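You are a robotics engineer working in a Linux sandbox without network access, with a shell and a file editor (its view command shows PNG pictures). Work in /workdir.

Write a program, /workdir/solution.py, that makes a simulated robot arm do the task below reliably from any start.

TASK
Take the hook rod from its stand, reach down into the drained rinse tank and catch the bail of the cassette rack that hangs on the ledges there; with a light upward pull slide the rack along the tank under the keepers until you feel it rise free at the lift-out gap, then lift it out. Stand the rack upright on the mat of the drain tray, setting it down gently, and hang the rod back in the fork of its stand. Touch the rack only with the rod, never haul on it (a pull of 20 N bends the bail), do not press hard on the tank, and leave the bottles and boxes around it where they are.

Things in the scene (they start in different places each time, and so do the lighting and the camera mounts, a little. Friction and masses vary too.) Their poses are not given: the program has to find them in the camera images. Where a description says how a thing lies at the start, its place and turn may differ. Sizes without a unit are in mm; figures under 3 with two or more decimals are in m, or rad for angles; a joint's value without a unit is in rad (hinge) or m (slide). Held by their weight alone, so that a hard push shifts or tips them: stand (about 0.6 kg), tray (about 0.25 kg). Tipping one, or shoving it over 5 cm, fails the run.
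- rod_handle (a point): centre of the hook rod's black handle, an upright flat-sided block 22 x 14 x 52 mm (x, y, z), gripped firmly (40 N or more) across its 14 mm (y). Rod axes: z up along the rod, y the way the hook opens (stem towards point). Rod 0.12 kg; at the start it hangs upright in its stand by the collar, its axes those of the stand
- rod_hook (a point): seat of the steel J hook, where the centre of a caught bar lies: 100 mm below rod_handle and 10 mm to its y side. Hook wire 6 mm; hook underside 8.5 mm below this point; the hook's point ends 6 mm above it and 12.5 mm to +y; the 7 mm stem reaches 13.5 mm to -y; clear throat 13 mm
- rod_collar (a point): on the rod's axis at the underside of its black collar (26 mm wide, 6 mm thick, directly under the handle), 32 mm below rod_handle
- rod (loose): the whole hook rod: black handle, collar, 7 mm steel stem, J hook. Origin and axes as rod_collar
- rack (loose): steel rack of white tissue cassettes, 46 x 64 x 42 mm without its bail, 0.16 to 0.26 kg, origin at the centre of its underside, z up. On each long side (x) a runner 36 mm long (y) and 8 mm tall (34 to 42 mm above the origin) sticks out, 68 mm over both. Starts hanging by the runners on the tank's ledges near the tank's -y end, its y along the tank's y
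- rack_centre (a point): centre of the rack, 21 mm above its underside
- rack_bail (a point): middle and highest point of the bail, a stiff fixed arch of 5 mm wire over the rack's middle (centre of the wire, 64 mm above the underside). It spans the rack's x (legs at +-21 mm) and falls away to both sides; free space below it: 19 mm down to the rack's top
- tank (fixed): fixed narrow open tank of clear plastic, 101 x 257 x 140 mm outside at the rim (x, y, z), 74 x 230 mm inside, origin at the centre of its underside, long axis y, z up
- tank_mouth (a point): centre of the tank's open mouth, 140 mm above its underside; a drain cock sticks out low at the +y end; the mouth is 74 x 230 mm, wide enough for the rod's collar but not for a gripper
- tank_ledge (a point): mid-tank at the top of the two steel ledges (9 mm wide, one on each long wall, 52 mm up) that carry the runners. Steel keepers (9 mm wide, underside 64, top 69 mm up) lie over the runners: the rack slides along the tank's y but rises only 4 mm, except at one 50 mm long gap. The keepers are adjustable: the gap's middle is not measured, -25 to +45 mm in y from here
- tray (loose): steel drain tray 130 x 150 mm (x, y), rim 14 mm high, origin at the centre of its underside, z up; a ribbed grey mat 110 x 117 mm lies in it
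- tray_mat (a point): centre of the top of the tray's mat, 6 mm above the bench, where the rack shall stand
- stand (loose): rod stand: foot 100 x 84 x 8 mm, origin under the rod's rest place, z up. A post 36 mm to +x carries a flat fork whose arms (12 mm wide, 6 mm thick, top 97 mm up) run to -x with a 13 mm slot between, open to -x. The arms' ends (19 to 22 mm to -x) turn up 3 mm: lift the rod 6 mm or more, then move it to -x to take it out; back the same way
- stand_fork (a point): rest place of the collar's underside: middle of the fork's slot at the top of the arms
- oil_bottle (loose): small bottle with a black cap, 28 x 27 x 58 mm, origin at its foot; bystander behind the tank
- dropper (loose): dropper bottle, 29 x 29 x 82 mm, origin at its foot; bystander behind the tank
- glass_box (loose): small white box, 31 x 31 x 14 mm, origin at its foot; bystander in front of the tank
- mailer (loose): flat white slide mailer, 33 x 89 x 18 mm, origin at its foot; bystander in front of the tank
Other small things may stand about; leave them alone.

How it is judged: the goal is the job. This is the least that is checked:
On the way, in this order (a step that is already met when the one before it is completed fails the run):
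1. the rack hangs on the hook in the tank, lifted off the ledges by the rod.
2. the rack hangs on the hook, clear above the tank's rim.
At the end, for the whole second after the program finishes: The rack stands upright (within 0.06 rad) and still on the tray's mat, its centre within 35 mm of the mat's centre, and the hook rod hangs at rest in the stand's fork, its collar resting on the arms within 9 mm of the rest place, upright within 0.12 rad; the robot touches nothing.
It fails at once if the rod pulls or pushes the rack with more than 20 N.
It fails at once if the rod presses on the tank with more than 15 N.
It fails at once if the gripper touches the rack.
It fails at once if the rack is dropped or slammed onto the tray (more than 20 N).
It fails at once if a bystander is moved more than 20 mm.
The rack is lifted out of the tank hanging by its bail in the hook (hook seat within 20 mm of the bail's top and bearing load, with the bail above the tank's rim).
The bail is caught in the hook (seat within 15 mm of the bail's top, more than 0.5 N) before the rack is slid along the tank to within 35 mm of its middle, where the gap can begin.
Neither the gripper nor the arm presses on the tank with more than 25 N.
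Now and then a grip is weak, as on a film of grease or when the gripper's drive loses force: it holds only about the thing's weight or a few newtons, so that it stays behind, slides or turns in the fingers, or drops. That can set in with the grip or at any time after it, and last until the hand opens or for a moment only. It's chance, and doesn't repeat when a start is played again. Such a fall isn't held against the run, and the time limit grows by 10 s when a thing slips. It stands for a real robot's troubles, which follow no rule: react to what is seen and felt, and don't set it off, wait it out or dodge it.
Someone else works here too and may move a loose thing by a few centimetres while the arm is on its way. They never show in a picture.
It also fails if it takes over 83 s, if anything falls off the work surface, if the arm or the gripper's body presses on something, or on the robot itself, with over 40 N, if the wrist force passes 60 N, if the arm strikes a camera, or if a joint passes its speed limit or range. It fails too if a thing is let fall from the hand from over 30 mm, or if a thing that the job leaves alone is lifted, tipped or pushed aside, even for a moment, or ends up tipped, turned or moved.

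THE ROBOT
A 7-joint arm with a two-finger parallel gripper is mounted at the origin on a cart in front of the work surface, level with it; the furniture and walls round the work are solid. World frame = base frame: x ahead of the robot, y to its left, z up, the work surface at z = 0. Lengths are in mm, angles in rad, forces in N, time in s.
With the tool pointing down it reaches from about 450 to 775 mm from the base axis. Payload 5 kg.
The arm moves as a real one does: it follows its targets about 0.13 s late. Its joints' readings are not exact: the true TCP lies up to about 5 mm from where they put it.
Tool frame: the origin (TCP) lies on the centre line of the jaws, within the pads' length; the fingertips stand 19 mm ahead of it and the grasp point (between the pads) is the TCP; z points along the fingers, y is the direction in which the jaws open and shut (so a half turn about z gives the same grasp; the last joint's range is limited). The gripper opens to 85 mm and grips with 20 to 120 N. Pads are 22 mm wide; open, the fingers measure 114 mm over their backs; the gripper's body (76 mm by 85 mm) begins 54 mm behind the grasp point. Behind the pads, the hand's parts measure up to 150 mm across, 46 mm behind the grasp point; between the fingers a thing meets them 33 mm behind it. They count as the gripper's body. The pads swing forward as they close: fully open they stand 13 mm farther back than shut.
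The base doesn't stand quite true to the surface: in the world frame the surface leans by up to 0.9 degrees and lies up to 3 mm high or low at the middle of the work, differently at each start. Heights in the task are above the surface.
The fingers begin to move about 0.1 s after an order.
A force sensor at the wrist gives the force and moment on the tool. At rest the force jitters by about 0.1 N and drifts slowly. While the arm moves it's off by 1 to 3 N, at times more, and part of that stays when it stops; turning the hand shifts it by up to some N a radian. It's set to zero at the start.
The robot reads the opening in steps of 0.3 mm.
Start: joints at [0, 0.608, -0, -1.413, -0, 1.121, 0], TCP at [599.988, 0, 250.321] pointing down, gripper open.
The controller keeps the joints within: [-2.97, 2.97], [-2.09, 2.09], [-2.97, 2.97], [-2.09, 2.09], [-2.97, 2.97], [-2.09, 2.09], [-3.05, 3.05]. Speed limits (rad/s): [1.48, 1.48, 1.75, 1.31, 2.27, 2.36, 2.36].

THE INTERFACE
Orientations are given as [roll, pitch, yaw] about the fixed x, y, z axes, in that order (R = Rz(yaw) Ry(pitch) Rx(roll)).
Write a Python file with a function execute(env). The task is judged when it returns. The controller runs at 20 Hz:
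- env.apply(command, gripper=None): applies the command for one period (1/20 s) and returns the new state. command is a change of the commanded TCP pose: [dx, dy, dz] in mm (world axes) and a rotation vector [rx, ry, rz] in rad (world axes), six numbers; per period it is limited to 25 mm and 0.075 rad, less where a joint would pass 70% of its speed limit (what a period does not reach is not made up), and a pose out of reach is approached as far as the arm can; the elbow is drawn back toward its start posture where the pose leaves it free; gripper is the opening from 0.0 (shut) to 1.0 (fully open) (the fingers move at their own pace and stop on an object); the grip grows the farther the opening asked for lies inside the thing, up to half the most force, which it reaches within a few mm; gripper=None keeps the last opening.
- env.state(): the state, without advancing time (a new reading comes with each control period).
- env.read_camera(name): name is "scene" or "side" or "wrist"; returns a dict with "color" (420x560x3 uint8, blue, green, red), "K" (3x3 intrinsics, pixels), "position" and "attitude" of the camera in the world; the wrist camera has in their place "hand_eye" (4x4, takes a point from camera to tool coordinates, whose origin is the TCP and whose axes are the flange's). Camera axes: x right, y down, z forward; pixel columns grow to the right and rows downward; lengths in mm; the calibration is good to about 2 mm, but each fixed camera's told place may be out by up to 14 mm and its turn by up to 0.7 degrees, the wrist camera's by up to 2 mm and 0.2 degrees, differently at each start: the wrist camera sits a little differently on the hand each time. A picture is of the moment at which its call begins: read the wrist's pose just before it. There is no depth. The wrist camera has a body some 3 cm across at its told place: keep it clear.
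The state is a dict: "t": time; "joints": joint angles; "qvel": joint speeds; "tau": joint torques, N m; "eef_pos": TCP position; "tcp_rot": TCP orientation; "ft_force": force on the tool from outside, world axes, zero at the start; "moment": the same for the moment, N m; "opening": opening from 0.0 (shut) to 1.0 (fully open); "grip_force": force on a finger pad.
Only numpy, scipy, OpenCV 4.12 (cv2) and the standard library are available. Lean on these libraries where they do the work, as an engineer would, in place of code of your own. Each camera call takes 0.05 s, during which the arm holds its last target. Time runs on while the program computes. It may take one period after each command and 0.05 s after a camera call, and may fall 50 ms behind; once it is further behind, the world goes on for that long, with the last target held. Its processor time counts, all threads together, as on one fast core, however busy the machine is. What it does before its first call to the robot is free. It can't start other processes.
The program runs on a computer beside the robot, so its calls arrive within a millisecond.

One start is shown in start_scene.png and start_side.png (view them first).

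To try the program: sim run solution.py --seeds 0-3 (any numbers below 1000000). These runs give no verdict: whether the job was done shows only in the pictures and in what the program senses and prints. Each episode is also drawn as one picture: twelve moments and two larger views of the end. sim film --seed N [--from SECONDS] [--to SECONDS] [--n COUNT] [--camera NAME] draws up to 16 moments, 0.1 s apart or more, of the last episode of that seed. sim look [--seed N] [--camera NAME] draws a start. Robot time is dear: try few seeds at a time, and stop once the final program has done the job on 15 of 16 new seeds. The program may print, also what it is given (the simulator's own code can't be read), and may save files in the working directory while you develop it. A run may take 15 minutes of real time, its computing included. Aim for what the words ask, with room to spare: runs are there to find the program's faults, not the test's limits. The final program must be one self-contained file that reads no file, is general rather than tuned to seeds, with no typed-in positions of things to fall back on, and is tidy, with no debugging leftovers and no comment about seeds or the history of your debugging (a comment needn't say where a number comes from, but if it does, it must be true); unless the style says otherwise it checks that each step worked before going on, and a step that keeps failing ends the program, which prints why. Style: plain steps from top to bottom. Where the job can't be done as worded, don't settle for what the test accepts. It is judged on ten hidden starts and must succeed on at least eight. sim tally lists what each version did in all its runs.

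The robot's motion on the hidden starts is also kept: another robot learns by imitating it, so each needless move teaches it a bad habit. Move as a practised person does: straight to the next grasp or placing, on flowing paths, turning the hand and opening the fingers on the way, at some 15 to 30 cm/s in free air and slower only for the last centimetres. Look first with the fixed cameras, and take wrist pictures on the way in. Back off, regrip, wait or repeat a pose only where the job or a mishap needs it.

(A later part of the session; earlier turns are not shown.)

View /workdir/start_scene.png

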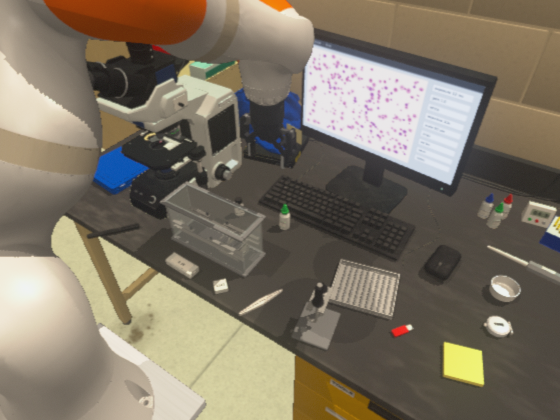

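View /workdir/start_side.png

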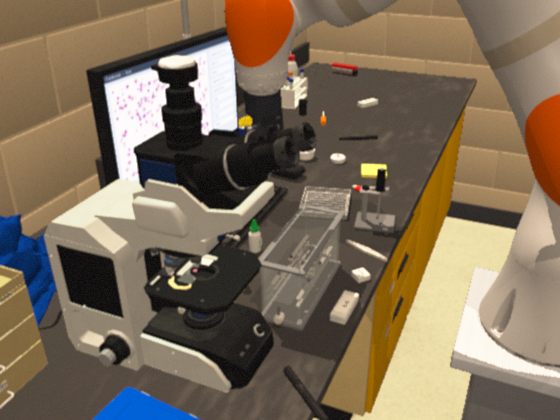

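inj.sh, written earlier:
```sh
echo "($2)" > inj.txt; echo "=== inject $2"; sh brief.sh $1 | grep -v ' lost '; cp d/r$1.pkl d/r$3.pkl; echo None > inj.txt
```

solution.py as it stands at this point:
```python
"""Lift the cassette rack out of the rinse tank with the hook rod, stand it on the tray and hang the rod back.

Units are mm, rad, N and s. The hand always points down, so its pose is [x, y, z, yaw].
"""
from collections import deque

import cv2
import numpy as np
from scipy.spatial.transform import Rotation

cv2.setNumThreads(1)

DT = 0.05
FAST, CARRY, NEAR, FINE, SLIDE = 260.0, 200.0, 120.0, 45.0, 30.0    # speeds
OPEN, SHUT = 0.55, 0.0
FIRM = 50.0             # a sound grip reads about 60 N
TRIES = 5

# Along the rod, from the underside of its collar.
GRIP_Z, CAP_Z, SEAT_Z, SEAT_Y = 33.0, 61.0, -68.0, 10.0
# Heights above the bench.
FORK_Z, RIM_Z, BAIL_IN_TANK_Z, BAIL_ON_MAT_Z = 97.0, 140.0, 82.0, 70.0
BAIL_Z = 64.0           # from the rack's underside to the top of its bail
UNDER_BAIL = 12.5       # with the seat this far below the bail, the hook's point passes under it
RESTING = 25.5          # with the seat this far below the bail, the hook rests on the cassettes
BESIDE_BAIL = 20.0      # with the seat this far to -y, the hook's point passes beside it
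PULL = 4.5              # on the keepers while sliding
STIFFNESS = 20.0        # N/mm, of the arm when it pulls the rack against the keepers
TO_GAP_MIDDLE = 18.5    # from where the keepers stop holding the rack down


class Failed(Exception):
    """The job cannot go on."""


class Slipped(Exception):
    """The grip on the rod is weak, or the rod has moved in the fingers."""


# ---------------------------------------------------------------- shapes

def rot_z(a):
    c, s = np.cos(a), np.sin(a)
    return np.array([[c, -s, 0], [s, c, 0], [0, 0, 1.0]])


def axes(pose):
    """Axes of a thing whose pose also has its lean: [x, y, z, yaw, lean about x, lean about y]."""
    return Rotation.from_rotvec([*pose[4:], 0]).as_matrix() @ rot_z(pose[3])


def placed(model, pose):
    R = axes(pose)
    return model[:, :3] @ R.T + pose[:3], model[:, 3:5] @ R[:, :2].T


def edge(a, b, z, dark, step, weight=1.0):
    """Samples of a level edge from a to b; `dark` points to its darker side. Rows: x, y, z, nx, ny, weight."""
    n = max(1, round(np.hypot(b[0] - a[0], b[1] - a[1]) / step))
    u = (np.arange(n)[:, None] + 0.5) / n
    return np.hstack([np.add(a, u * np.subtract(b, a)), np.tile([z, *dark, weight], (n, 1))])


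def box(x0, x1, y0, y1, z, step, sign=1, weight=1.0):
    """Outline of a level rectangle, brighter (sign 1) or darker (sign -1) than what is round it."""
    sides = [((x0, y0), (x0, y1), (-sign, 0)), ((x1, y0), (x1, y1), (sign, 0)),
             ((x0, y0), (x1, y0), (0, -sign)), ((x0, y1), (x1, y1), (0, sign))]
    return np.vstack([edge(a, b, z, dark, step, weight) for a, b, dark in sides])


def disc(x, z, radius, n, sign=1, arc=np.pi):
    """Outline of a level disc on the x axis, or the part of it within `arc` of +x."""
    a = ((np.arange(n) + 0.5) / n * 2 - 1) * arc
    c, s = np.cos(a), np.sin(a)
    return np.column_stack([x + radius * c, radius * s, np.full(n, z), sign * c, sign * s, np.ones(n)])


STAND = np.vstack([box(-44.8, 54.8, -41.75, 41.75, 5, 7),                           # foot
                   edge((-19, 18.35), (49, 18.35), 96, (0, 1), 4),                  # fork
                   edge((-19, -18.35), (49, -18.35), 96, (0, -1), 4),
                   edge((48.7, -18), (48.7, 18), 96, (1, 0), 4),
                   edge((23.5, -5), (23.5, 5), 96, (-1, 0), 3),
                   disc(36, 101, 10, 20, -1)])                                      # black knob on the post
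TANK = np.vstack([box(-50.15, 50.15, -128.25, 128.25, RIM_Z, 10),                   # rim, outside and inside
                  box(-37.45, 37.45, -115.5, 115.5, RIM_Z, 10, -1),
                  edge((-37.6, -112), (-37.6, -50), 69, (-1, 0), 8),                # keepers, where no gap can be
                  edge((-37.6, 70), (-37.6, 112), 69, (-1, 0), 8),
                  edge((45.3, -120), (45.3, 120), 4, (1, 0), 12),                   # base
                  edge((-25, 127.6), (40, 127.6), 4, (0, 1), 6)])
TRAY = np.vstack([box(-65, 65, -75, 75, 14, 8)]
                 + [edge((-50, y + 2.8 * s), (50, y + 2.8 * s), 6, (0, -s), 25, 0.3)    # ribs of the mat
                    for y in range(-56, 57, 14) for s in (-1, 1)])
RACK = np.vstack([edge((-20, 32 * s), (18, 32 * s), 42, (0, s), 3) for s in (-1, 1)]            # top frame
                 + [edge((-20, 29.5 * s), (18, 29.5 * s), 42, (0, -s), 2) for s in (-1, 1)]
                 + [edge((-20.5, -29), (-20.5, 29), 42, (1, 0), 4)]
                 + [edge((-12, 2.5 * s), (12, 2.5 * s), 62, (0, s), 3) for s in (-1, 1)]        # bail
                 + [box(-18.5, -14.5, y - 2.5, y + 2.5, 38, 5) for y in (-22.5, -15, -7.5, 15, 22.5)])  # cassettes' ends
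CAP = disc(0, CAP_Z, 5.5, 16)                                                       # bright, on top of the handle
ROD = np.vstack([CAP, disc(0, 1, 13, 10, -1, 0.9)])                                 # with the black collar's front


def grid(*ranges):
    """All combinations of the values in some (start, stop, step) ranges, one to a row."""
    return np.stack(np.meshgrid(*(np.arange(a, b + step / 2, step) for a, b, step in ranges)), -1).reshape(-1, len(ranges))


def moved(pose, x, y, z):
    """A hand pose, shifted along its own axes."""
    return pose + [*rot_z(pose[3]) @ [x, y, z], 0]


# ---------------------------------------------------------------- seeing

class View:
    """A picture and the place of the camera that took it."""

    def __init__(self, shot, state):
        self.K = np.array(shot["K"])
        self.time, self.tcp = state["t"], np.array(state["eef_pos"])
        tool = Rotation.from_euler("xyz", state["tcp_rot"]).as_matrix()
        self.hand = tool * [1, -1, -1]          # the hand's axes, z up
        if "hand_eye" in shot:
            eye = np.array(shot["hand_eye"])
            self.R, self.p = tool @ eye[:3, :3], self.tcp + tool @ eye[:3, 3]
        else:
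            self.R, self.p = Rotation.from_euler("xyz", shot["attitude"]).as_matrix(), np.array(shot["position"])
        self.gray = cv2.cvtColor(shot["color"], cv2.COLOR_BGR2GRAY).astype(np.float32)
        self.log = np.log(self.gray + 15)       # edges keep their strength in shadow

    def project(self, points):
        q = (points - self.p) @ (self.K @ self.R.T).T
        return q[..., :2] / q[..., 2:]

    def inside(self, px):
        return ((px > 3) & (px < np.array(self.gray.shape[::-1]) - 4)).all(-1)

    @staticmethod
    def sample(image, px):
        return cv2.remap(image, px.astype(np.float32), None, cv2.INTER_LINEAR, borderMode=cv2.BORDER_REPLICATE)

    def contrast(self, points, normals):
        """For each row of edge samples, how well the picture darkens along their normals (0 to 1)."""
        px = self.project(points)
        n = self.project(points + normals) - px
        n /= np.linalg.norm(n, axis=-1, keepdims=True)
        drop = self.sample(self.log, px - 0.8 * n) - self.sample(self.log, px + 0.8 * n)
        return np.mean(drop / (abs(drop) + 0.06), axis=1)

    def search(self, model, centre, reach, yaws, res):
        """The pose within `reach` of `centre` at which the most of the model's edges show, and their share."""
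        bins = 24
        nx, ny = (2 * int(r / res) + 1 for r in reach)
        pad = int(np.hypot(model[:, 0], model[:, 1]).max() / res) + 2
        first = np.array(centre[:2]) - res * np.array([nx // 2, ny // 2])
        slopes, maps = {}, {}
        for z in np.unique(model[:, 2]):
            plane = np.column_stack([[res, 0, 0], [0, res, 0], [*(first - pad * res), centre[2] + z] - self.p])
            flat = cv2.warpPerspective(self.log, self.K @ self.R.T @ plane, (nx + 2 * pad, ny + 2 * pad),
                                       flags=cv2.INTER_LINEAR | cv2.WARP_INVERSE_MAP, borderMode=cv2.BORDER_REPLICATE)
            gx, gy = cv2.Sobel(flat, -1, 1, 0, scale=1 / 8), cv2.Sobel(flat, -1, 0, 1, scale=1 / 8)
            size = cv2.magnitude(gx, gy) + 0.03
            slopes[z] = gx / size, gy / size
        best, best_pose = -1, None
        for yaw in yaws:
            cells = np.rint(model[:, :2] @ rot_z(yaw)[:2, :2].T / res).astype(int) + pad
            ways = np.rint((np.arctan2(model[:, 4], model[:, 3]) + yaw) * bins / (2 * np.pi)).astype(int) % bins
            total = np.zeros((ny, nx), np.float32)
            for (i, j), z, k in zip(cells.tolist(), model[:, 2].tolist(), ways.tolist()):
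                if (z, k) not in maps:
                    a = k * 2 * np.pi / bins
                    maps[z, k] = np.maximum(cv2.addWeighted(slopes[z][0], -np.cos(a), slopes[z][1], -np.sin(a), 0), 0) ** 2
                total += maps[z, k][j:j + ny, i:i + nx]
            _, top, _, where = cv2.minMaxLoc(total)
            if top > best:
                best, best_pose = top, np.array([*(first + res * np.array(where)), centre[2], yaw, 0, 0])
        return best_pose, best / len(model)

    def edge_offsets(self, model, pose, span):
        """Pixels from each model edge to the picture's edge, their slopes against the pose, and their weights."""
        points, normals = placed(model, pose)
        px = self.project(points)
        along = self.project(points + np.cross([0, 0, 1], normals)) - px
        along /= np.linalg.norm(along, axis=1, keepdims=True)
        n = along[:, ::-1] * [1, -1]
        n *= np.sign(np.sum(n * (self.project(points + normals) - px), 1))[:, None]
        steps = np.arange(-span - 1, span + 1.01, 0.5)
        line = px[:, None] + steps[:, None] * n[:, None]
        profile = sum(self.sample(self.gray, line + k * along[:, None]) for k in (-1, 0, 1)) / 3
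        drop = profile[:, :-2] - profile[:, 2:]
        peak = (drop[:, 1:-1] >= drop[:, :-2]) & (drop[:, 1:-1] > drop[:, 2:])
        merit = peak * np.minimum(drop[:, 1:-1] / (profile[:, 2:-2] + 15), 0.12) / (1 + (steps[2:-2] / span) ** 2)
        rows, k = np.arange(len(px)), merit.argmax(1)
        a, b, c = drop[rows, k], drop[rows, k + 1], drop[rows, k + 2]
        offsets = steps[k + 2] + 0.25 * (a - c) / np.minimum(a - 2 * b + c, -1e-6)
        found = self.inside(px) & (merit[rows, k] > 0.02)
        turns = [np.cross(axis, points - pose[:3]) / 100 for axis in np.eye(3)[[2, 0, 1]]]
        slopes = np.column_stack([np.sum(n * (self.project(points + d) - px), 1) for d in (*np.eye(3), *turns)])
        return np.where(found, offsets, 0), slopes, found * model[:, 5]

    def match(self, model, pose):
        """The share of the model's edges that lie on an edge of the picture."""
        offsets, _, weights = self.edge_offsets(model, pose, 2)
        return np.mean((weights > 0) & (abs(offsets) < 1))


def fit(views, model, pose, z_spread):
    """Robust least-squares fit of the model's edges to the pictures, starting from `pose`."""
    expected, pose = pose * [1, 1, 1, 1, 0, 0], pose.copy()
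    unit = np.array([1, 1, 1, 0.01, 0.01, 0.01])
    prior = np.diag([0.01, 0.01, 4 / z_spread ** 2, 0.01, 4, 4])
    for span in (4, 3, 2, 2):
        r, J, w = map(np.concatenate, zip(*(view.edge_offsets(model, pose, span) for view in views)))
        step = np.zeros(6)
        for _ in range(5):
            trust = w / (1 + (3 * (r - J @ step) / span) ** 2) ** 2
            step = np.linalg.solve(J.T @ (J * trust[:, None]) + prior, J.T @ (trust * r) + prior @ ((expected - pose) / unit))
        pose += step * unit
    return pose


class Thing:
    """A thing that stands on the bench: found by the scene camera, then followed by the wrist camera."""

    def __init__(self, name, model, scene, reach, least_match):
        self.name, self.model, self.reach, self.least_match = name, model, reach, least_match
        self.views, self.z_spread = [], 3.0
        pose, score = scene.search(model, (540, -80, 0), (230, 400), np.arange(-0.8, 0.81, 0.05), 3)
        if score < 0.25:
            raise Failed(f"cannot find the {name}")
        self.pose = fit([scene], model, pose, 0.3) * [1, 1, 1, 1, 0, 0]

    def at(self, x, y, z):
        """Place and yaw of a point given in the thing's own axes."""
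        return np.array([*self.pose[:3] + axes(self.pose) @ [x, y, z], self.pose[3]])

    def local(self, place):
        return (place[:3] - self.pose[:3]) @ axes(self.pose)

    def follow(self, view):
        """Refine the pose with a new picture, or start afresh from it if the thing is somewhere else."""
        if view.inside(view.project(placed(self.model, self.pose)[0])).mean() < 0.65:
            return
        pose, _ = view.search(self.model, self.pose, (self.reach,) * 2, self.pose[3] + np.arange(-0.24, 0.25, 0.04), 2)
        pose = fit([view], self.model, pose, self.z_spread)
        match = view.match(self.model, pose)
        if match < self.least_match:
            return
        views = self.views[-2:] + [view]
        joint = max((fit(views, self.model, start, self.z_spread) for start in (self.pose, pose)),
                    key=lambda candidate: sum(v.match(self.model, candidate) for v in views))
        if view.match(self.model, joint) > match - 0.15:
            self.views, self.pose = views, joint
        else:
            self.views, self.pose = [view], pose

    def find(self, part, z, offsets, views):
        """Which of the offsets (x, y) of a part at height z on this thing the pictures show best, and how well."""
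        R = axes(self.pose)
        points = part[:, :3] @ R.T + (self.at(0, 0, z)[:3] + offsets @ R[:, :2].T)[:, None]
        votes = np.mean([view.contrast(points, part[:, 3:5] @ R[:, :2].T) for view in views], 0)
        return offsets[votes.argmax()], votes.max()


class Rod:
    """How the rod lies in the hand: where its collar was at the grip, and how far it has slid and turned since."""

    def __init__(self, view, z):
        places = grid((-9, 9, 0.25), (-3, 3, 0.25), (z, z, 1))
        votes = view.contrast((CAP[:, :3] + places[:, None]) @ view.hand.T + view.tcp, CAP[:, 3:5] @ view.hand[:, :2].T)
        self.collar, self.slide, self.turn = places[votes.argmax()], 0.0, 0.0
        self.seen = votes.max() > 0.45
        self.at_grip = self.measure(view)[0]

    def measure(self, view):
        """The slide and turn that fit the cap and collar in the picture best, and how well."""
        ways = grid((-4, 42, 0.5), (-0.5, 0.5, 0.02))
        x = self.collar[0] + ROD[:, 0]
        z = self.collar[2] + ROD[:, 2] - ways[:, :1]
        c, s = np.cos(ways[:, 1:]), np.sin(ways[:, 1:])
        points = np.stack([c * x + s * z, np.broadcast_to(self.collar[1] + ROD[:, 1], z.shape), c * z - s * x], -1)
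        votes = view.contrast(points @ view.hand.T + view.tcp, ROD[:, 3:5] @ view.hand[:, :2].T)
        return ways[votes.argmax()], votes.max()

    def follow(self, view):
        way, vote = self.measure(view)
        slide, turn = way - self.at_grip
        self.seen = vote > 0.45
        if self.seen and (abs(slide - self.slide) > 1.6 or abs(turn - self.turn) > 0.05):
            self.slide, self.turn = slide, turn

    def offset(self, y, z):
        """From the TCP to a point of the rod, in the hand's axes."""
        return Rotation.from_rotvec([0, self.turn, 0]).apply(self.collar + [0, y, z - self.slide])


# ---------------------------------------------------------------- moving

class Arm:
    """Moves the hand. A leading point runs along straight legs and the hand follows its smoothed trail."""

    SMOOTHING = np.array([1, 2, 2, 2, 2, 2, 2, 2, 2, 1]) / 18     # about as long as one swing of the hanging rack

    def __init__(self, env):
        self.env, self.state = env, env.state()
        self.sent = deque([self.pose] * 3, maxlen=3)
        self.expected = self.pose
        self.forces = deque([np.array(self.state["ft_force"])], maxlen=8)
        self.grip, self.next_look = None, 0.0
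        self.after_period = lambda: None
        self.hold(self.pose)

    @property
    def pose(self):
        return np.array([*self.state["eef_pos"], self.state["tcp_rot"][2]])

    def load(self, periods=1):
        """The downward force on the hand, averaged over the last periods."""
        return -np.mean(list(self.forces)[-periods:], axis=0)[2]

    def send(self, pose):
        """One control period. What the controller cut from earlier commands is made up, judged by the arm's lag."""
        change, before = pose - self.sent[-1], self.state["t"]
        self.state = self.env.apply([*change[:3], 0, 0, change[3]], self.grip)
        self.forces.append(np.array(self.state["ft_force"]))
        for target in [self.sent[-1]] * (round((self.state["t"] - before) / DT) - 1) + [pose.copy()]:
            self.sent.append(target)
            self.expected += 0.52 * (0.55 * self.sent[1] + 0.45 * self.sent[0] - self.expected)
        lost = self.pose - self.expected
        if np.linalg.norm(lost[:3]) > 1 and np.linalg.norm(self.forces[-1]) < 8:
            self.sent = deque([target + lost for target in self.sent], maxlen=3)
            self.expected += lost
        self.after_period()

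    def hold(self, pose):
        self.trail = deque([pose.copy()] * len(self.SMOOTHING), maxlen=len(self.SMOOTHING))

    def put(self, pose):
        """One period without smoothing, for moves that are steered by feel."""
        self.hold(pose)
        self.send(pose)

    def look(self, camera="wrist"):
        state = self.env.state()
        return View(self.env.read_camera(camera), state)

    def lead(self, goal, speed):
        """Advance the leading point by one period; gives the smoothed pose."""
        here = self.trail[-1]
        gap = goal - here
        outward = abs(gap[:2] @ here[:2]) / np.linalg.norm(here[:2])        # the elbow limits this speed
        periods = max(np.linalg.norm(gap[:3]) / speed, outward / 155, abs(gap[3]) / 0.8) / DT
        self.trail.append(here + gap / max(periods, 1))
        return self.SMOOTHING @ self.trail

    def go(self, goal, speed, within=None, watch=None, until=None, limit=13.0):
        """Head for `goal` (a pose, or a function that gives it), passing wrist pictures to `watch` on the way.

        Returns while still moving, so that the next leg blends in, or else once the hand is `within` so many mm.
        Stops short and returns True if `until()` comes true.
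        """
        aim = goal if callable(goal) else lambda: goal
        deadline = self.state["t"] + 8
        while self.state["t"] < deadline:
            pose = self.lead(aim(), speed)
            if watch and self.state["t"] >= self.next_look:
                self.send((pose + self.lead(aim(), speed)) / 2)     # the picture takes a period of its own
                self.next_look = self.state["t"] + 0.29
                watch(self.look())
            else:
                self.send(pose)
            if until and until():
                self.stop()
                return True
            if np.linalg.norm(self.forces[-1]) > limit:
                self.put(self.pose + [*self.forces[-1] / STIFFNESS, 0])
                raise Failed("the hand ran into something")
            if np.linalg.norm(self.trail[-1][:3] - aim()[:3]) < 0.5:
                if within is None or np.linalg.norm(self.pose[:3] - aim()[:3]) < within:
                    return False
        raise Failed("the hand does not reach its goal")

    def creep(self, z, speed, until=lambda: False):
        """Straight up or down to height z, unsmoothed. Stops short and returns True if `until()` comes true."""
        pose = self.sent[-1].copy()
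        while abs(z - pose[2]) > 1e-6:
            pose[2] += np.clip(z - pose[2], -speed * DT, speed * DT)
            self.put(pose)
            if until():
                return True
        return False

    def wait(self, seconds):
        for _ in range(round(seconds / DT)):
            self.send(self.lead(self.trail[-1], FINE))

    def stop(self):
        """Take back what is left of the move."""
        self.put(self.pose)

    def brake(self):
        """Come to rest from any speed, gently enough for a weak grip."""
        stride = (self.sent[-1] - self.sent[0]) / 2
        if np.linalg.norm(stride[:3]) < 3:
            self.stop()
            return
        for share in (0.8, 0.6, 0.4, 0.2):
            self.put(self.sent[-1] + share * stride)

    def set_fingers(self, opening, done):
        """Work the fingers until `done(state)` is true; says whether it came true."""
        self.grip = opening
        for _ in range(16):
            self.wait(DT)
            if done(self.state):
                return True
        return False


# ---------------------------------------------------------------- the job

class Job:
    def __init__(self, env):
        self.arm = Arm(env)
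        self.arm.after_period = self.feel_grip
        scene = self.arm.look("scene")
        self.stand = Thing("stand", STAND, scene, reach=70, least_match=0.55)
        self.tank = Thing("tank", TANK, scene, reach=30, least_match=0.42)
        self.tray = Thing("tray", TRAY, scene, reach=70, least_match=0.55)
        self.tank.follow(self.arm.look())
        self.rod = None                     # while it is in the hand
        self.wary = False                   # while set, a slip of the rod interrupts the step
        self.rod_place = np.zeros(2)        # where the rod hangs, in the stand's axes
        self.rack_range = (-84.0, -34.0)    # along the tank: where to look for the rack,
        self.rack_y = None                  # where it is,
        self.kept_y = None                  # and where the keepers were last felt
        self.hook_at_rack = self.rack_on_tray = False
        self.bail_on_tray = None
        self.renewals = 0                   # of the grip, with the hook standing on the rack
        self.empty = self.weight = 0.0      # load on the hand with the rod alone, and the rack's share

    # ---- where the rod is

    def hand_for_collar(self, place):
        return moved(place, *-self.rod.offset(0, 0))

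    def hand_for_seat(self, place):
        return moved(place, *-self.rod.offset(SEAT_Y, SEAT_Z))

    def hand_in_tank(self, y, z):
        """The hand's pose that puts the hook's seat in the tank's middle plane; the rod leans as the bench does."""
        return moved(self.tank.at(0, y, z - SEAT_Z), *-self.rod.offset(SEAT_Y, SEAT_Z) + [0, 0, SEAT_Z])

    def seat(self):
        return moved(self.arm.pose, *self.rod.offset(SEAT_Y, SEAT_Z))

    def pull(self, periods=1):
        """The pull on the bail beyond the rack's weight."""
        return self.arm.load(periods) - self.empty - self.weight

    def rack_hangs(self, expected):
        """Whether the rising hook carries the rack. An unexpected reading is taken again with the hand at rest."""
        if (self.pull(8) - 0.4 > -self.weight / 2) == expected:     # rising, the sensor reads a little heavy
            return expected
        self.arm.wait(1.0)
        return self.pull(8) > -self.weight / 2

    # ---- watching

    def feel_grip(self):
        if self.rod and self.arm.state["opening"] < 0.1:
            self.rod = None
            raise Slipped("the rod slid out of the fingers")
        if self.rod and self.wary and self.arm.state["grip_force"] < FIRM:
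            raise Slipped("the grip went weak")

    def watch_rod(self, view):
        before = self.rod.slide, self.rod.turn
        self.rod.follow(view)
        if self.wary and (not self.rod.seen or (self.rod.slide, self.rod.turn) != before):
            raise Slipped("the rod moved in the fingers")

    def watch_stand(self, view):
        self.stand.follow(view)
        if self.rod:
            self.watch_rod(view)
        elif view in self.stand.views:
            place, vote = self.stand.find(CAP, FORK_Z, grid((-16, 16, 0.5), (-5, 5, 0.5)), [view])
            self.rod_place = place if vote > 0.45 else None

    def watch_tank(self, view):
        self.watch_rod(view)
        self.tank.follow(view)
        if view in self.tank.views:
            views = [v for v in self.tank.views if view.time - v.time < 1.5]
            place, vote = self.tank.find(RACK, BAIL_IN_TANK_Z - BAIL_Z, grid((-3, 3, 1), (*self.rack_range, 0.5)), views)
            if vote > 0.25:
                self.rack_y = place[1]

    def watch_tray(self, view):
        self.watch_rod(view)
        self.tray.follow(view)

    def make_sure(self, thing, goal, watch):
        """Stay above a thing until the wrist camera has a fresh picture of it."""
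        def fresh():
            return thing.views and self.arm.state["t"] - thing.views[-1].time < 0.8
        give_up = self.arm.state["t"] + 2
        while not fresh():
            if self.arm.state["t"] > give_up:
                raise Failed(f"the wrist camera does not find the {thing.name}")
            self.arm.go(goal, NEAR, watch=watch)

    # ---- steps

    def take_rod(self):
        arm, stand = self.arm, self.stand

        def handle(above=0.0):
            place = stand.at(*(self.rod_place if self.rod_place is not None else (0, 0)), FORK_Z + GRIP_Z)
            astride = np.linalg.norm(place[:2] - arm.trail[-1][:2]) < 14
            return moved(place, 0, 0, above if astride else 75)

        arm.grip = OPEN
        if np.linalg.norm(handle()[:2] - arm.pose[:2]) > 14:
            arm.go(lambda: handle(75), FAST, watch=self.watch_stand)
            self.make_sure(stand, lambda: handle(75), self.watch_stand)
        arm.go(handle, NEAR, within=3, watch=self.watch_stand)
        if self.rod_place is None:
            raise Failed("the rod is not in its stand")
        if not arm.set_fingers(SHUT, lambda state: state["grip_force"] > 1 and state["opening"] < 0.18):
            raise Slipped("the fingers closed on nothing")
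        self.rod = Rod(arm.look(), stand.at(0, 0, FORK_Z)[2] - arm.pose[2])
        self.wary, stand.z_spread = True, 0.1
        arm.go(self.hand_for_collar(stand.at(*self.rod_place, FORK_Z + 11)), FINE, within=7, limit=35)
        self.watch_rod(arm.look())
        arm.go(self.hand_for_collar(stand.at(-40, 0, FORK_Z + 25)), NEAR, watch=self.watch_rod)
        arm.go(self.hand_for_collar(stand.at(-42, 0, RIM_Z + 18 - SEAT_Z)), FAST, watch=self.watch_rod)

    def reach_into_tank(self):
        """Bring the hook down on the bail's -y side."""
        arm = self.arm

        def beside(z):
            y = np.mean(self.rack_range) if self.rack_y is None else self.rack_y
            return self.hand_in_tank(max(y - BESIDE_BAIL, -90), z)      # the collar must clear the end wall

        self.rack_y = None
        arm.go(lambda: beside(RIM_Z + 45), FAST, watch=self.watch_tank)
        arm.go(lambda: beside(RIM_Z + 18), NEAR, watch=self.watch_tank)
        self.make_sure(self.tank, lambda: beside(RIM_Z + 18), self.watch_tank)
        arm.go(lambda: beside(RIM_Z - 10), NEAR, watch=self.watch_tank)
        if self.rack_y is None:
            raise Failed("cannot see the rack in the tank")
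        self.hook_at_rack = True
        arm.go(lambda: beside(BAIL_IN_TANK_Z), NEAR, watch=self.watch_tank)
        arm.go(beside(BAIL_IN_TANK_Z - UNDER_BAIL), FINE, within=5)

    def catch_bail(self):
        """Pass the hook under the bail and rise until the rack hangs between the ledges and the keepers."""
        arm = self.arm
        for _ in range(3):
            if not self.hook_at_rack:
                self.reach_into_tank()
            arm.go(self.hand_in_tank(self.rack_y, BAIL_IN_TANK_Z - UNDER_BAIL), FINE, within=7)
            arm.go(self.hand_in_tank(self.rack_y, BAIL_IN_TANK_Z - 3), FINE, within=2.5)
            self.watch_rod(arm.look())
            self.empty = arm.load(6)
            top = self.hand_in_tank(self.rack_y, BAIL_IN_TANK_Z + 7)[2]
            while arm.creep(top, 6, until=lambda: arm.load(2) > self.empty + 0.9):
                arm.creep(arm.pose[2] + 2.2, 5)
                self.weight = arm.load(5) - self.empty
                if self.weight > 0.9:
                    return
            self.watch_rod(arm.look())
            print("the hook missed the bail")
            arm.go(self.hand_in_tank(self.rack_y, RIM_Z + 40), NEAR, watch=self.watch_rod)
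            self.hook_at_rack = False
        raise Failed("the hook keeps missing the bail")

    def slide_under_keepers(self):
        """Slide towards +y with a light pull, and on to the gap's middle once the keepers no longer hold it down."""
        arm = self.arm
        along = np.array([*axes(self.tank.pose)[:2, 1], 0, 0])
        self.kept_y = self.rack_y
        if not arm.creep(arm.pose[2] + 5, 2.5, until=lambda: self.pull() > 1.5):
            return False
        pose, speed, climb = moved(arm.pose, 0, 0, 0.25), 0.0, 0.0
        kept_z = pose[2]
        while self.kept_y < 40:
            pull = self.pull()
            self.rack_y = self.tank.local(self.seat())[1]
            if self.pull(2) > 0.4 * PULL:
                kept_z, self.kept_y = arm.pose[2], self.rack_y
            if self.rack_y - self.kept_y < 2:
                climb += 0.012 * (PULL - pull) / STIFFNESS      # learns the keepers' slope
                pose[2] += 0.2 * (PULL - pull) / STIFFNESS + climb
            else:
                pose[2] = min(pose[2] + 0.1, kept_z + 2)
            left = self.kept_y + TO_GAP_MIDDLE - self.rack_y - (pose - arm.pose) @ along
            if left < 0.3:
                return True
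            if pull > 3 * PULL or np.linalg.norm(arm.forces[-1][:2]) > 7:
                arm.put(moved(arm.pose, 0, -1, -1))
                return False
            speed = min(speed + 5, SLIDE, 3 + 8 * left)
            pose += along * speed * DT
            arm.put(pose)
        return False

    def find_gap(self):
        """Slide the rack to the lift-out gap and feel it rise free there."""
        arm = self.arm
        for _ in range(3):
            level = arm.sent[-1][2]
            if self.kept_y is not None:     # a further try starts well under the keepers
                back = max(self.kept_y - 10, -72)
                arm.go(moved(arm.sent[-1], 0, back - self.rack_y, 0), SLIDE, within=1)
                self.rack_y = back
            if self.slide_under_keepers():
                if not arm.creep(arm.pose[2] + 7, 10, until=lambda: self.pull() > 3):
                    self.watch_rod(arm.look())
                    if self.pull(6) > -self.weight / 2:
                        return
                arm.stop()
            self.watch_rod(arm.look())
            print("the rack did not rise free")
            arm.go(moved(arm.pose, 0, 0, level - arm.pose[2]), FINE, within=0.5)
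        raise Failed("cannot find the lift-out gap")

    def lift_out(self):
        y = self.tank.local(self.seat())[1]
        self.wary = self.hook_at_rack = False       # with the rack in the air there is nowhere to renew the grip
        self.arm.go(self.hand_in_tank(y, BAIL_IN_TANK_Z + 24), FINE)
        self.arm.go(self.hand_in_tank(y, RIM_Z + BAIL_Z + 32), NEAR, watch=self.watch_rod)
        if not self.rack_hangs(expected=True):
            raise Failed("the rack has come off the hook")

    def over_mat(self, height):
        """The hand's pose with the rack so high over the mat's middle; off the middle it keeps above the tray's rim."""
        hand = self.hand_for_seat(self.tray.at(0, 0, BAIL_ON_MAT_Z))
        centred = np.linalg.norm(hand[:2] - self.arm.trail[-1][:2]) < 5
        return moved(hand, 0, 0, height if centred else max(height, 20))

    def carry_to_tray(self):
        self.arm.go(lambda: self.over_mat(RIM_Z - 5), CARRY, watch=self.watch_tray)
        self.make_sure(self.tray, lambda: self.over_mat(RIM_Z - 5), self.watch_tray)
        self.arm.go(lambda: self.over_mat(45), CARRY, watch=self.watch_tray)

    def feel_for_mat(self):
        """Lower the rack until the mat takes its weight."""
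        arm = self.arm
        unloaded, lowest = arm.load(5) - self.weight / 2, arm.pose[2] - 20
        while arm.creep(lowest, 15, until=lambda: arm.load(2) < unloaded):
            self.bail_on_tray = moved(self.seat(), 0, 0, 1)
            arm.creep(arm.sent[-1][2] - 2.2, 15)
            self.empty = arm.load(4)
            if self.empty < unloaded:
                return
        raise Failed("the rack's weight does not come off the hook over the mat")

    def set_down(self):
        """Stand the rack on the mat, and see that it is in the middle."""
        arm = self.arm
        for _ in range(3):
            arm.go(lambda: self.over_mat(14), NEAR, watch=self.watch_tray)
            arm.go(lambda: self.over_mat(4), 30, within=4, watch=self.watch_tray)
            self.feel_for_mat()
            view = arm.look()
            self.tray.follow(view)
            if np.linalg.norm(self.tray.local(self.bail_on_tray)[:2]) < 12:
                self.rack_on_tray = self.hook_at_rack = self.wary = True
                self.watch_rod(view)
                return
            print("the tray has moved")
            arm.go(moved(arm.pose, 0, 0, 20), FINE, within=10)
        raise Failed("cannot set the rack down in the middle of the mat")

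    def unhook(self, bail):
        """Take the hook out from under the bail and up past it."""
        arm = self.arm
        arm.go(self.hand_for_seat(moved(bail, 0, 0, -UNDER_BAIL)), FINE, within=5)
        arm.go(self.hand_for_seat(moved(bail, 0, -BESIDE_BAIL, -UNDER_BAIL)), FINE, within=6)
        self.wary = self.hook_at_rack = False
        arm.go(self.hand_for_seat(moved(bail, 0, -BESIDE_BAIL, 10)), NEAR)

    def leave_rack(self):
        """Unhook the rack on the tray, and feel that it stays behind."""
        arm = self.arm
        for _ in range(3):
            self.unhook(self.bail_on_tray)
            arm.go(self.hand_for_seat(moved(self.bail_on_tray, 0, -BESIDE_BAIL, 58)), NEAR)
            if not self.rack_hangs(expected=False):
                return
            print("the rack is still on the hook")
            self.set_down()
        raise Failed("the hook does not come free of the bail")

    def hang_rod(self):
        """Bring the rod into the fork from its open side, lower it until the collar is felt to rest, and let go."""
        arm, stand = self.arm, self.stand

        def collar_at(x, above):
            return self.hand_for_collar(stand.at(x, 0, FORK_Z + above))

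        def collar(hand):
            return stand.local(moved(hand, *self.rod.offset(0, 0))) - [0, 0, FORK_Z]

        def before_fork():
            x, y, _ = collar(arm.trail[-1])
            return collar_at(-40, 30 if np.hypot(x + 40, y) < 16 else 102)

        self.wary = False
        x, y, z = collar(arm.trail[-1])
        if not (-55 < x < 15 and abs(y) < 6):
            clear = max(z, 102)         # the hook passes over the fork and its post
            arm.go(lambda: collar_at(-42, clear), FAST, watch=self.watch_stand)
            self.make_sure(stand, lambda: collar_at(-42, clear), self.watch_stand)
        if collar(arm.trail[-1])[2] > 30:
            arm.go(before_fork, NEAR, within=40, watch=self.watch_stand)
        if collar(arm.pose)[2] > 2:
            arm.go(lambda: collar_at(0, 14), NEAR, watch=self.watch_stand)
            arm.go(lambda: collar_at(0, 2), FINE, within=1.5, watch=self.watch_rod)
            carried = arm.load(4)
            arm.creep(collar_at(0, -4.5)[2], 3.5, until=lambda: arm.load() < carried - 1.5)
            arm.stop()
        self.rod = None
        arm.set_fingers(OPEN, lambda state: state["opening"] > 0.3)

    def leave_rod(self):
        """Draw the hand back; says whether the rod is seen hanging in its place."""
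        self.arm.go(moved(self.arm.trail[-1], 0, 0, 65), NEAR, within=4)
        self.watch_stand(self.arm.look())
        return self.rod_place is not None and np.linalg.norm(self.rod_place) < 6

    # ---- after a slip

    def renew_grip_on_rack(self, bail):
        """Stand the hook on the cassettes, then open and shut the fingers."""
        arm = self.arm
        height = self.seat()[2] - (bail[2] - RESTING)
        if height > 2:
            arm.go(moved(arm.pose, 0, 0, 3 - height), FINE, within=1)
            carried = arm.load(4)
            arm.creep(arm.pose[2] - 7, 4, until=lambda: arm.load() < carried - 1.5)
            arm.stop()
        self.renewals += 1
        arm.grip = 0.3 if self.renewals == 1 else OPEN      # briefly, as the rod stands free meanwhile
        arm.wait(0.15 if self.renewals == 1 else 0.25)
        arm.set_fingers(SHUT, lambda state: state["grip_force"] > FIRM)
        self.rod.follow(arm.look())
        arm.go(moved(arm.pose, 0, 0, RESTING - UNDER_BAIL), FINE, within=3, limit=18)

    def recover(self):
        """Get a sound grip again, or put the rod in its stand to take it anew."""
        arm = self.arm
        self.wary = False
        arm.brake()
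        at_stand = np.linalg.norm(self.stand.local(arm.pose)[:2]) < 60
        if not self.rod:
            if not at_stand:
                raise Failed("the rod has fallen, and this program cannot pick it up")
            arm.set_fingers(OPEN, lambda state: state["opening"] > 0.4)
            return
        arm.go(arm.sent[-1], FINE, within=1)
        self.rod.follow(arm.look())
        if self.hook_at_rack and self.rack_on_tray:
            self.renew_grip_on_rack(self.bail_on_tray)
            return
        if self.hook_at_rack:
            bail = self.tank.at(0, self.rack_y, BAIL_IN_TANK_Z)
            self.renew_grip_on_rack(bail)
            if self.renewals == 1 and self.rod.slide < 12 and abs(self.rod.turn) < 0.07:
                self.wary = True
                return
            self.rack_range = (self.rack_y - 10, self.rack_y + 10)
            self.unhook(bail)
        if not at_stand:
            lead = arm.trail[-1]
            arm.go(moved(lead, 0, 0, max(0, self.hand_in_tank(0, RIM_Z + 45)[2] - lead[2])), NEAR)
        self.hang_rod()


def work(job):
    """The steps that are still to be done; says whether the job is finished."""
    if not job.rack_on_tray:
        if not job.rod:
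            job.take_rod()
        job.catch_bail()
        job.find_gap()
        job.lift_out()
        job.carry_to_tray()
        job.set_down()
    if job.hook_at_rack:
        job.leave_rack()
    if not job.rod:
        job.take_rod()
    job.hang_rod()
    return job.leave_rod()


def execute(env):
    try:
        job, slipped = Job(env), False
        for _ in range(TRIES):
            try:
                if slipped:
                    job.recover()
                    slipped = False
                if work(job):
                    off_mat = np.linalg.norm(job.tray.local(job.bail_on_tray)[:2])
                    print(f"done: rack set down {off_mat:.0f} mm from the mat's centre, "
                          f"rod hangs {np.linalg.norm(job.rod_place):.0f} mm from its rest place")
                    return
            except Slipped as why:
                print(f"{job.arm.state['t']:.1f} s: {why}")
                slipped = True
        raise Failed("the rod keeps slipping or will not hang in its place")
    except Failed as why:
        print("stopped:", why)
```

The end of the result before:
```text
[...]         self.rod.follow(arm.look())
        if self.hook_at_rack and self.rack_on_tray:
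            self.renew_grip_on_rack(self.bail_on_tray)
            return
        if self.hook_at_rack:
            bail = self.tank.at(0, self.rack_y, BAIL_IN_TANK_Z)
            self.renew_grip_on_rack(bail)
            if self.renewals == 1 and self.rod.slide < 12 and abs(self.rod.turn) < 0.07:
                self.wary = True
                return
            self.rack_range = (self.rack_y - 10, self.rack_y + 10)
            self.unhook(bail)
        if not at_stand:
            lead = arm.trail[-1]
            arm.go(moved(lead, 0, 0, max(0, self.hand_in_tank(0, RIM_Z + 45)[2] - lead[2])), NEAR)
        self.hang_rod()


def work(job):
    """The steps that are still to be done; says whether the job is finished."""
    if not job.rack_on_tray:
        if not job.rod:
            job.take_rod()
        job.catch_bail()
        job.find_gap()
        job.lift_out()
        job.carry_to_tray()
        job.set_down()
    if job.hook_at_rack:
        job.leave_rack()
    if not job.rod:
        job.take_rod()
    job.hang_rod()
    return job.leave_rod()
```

```bash
cd /workdir; python3 - <<'E'
s=open('dev_solution.py').read()
def rep(a,b,n=1):
    global s
    assert s.count(a)==n,(s.count(a),a);s=s.replace(a,b)
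rep("self.over_mat(RIM_Z - 5)","self.over_mat(RIM_Z + 10)",2)
rep(", watch=None, until=None, limit",", watch=None, limit")
rep('''        Stops short and returns True if `until()` comes true.
        """
        aim''','''        """
        aim''')
rep('''            if until and until():
                self.stop()
                return True
''','')
rep('''                    return False
        raise Failed("the hand does not reach''','''                    return
        raise Failed("the hand does not reach''')
a=s.index('class Rod:');b=s.index('    def offset(')
s=s[:a]+'''class Rod:
    """How the rod lies in the hand: where its collar was at the grip, and how far it has slid and turned since."""

    WAYS = grid((-4, 42, 0.5), (-0.5, 0.5, 0.02))       # slide, turn

    def __init__(self, view, z):
        places = grid((-9, 9, 0.25), (-3, 3, 0.25), (z, z, 1))
        votes = view.contrast((CAP[:, :3] + places[:, None]) @ view.hand.T + view.tcp, CAP[:, 3:5] @ view.hand[:, :2].T)
        self.collar, self.slide, self.turn = places[votes.argmax()], 0.0, 0.0
        self.seen = votes.max() > 0.45
        self.at_grip = self.way = self.votes(view).argmax()
        print('   rod', self.collar, votes.max().round(2), self.WAYS[self.way])  #D

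    def votes(self, view):
        """How well the cap and collar in the picture fit each way of lying."""
        x = self.collar[0] + ROD[:, 0]
        z = self.collar[2] + ROD[:, 2] - self.WAYS[:, :1]
        c, s = np.cos(self.WAYS[:, 1:]), np.sin(self.WAYS[:, 1:])
        points = np.stack([c * x + s * z, np.broadcast_to(self.collar[1] + ROD[:, 1], z.shape), c * z - s * x], -1)
        return view.contrast(points @ view.hand.T + view.tcp, ROD[:, 3:5] @ view.hand[:, :2].T)

    def follow(self, view):
        """Update from a picture; says whether the rod has moved in the fingers or is not to be seen."""
        votes = self.votes(view)
        slide, turn = self.WAYS[votes.argmax()] - self.WAYS[self.at_grip]
        if votes.max() < 0.45:
            return True
        if votes.max() - votes[self.way] < 0.15 or abs(slide - self.slide) < 1.2 and abs(turn - self.turn) < 0.05:
            return False
        self.way, self.slide, self.turn = votes.argmax(), slide, turn
        print('   rod moved', slide, turn, votes.max())  #D
        return True

'''+s[b:]
rep("        self.seen = votes.max() > 0.45\n","")
rep('''        before = self.rod.slide, self.rod.turn
        self.rod.follow(view)
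        if self.wary and (not self.rod.seen or (self.rod.slide, self.rod.turn) != before):
''','''        if self.rod.follow(view) and self.wary:
''')
rep('''        height = self.seat()[2] - (bail[2] - RESTING)
        if height > 2:
            arm.go(moved(arm.pose, 0, 0, 3 - height), FINE, within=1)
''','''        if self.seat()[2] > bail[2] - RESTING + 2:
            arm.go(self.hand_for_seat(moved(bail, 0, 0, 3 - RESTING)), FINE, within=1)
''')
rep('''        if self.hook_at_rack:
            bail = self.tank.at''','''        if self.hook_at_rack:
            _, y, z = self.tank.local(self.seat())
            self.hook_at_rack = y > self.rack_y - 10 or z < BAIL_IN_TANK_Z - 8      # or it was still on its way down
        if self.hook_at_rack:
            bail = self.tank.at''')
open('dev_solution.py','w').write(s)
E
sh inj.sh 12 17.8,99,13.95,0 i1; sh inj.sh 15 7.0,99,13.9,0 i2; sh inj.sh 8 6.2,99,13.85,0 i3
```

```text
=== inject 17.8,99,13.95,0
seed 12: ran (31.02 s, 0.12 s of it while the program computed)
  peaks (forces smoothed over 0.04 s; joint_speed as a share of its limit): {'wrist_N': 7.39, 'joint_speed': 0.48}
       rod [ -0.5          0.75       -33.06842976] 0.87 [0. 0.]
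    2.88 gripped [ 424.99 -224.62  133.81   -0.18] [-0.6  0.7  7. ] 59
    6.67 beside -53.5 [520.28 -56.33 177.92  -0.  ] [-0.5 -0.1 -0.8] 58
    8.88 caught 1.4020529315823183 [520.19 -36.33 187.05  -0.  ] [-0.9  0.2 -3.1] 58
    10.07 keeper 1.5972879430833695 [520.14 -36.32 191.06  -0.  ] [-0.3  0.2 -5.8] 58
    11.78 gap -27.748976177389753 -10.690782061826983 [520.11   6.39 192.34  -0.  ] [-0.6  0.3 -2.6] 59
    13.88 out 0.4354388433937604 [517.74   8.05 300.16  -0.  ] [-0.3 -0.  -2.7] 59
    16.98 down [ 0.1  0.1 76.3] [ 603.83 -229.78  180.92   -0.03] [-0.7  0.  -2.7] 59
    18.0 s: the grip went weak
       rod moved 20.5 0.0 0.8921325
    21.12 left 0.4735291569516962 1.5972879430833695 [ 603.25 -249.77  221.81   -0.03] [-1.   0.9 -2.7] 59
    26.77 rest [-0.29793463  0.06422386 -4.40238019] [ 425.62 -226.49  149.9    -0.18] [-2.   0.9 -0.7] 60
    27.98 end None [ 425.69 -226.53  212.67   -0.18] [-0.8 -0.   0.7] 0
    stopped: the rod is not in its stand
=== inject 7.0,99,13.9,0
seed 15: ran (27.82 s, 0.12 s of it while the program computed)
  peaks (forces smoothed over 0.04 s; joint_speed as a share of its limit): {'wrist_N': 6.37, 'joint_speed': 0.5}
       rod [ -1.5          2.25       -33.10551905] 0.83 [0. 0.]
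    2.98 gripped [ 599.61 -327.76  127.55    0.26] [-0.9  1.   4.7] 59
    7.12 beside -52.5 [571.56 -78.82 173.66   0.16] [ 0.   0.1 -1.4] 59
    7.2 s: the grip went weak
    10.38 renewed 0.0 0.0 [569.14 -58.37 167.43   0.16] [-0.4  0.1 -0.9] 60
    11.82 caught 0.5047409546357926 [568.24 -59.18 183.2    0.16] [-0.2 -0.1 -2.9] 59
    13.07 keeper 1.7588666476025652 [568.19 -59.18 187.34   0.16] [ 0.1  0.2 -4.4] 59
    14.38 gap -39.3906002394312 -22.256820743832538 [563.07 -28.8  188.65   0.16] [ 0.2  0.4 -2.7] 59
    16.48 out 0.66952959868649 [561.52 -29.46 297.45   0.16] [ 0.4  0.3 -3.7] 59
    20.12 down [-0.2  0.1 70.3] [ 439.64 -274.64  165.44    0.24] [-0.2  0.2 -0.6] 60
    21.88 left 0.8358542374230886 1.7588666476025652 [ 444.32 -294.05  186.07    0.24] [-0.7 -0.1 -1.3] 60
    25.27 rest [-0.0241415  -0.01809751 -0.01313502] [ 601.62 -328.89  127.52    0.27] [-1.5  1.2  6.6] 61
    26.48 end [1. 0.] [ 601.66 -328.91  190.23    0.27] [-0.1 -0.6  1. ] 0
    done: rack set down 0 mm from the mat's centre, rod hangs 1 mm from its rest place
=== inject 6.2,99,13.85,0
seed 8: ran (36.28 s, 0.13 s of it while the program computed)
  peaks (forces smoothed over 0.04 s; joint_speed as a share of its limit): {'wrist_N': 8.59, 'joint_speed': 0.46}; upsets: ['tray was moved 16 mm at 26.6 s']
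       rod [ -0.5          1.5        -33.01705493] 0.85 [-0.5   0.02]
    2.93 gripped [ 604.34 -311.11  132.82    0.09] [-0.3  0.   1.6] 59
    6.4 s: the grip went weak
    11.63 rest [ 0.00887111 -0.01456522 -0.13949521] [ 604.84 -312.84  132.67    0.09] [-1.6  1.   6.8] 6
       rod [ -0.25        1.5       -33.0310449] 0.85 [-0.5   0.02]
    12.33 gripped [ 604.53 -312.    132.83    0.09] [0.1 0.4 1.8] 59
    16.13 beside -57.0 [537.19 -84.25 175.37   0.31] [ 0.2 -0.1 -1.8] 59
    18.23 caught 0.8265766912568608 [531.02 -65.26 185.24   0.31] [ 0.7  0.1 -3. ] 59
    19.53 keeper 2.7550982189083615 [530.95 -65.25 189.5    0.31] [ 0.5  0.2 -5.5] 58
    21.78 gap -14.763495884372178 2.3653977644145687 [512.65  -8.83 191.17   0.31] [ 0.4  0.  -3.2] 59
    23.88 out 0.37523050479506503 [511.36  -7.82 299.     0.31] [ 0.6 -0.1 -4.9] 59
    28.58 down [-0.4 -0.5 70.2] [ 442.41 -299.05  171.     -0.04] [ 0.2  0.2 -1.5] 60
    30.33 left 0.27520291504788874 2.7550982189083615 [ 441.5  -319.    191.65   -0.04] [-0.3  0.6 -0.6] 60
    33.73 rest [0.0091804  0.00368642 0.01839314] [ 604.95 -312.78  132.83    0.09] [-1.5  0.7  6.9] 61
    34.93 end [ 1.5 -0.5] [ 604.97 -312.81  195.51    0.09] [0.3 0.  0. ] 0
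    done: rack set down 1 mm from the mat's centre, rod hangs 2 mm from its rest place
```

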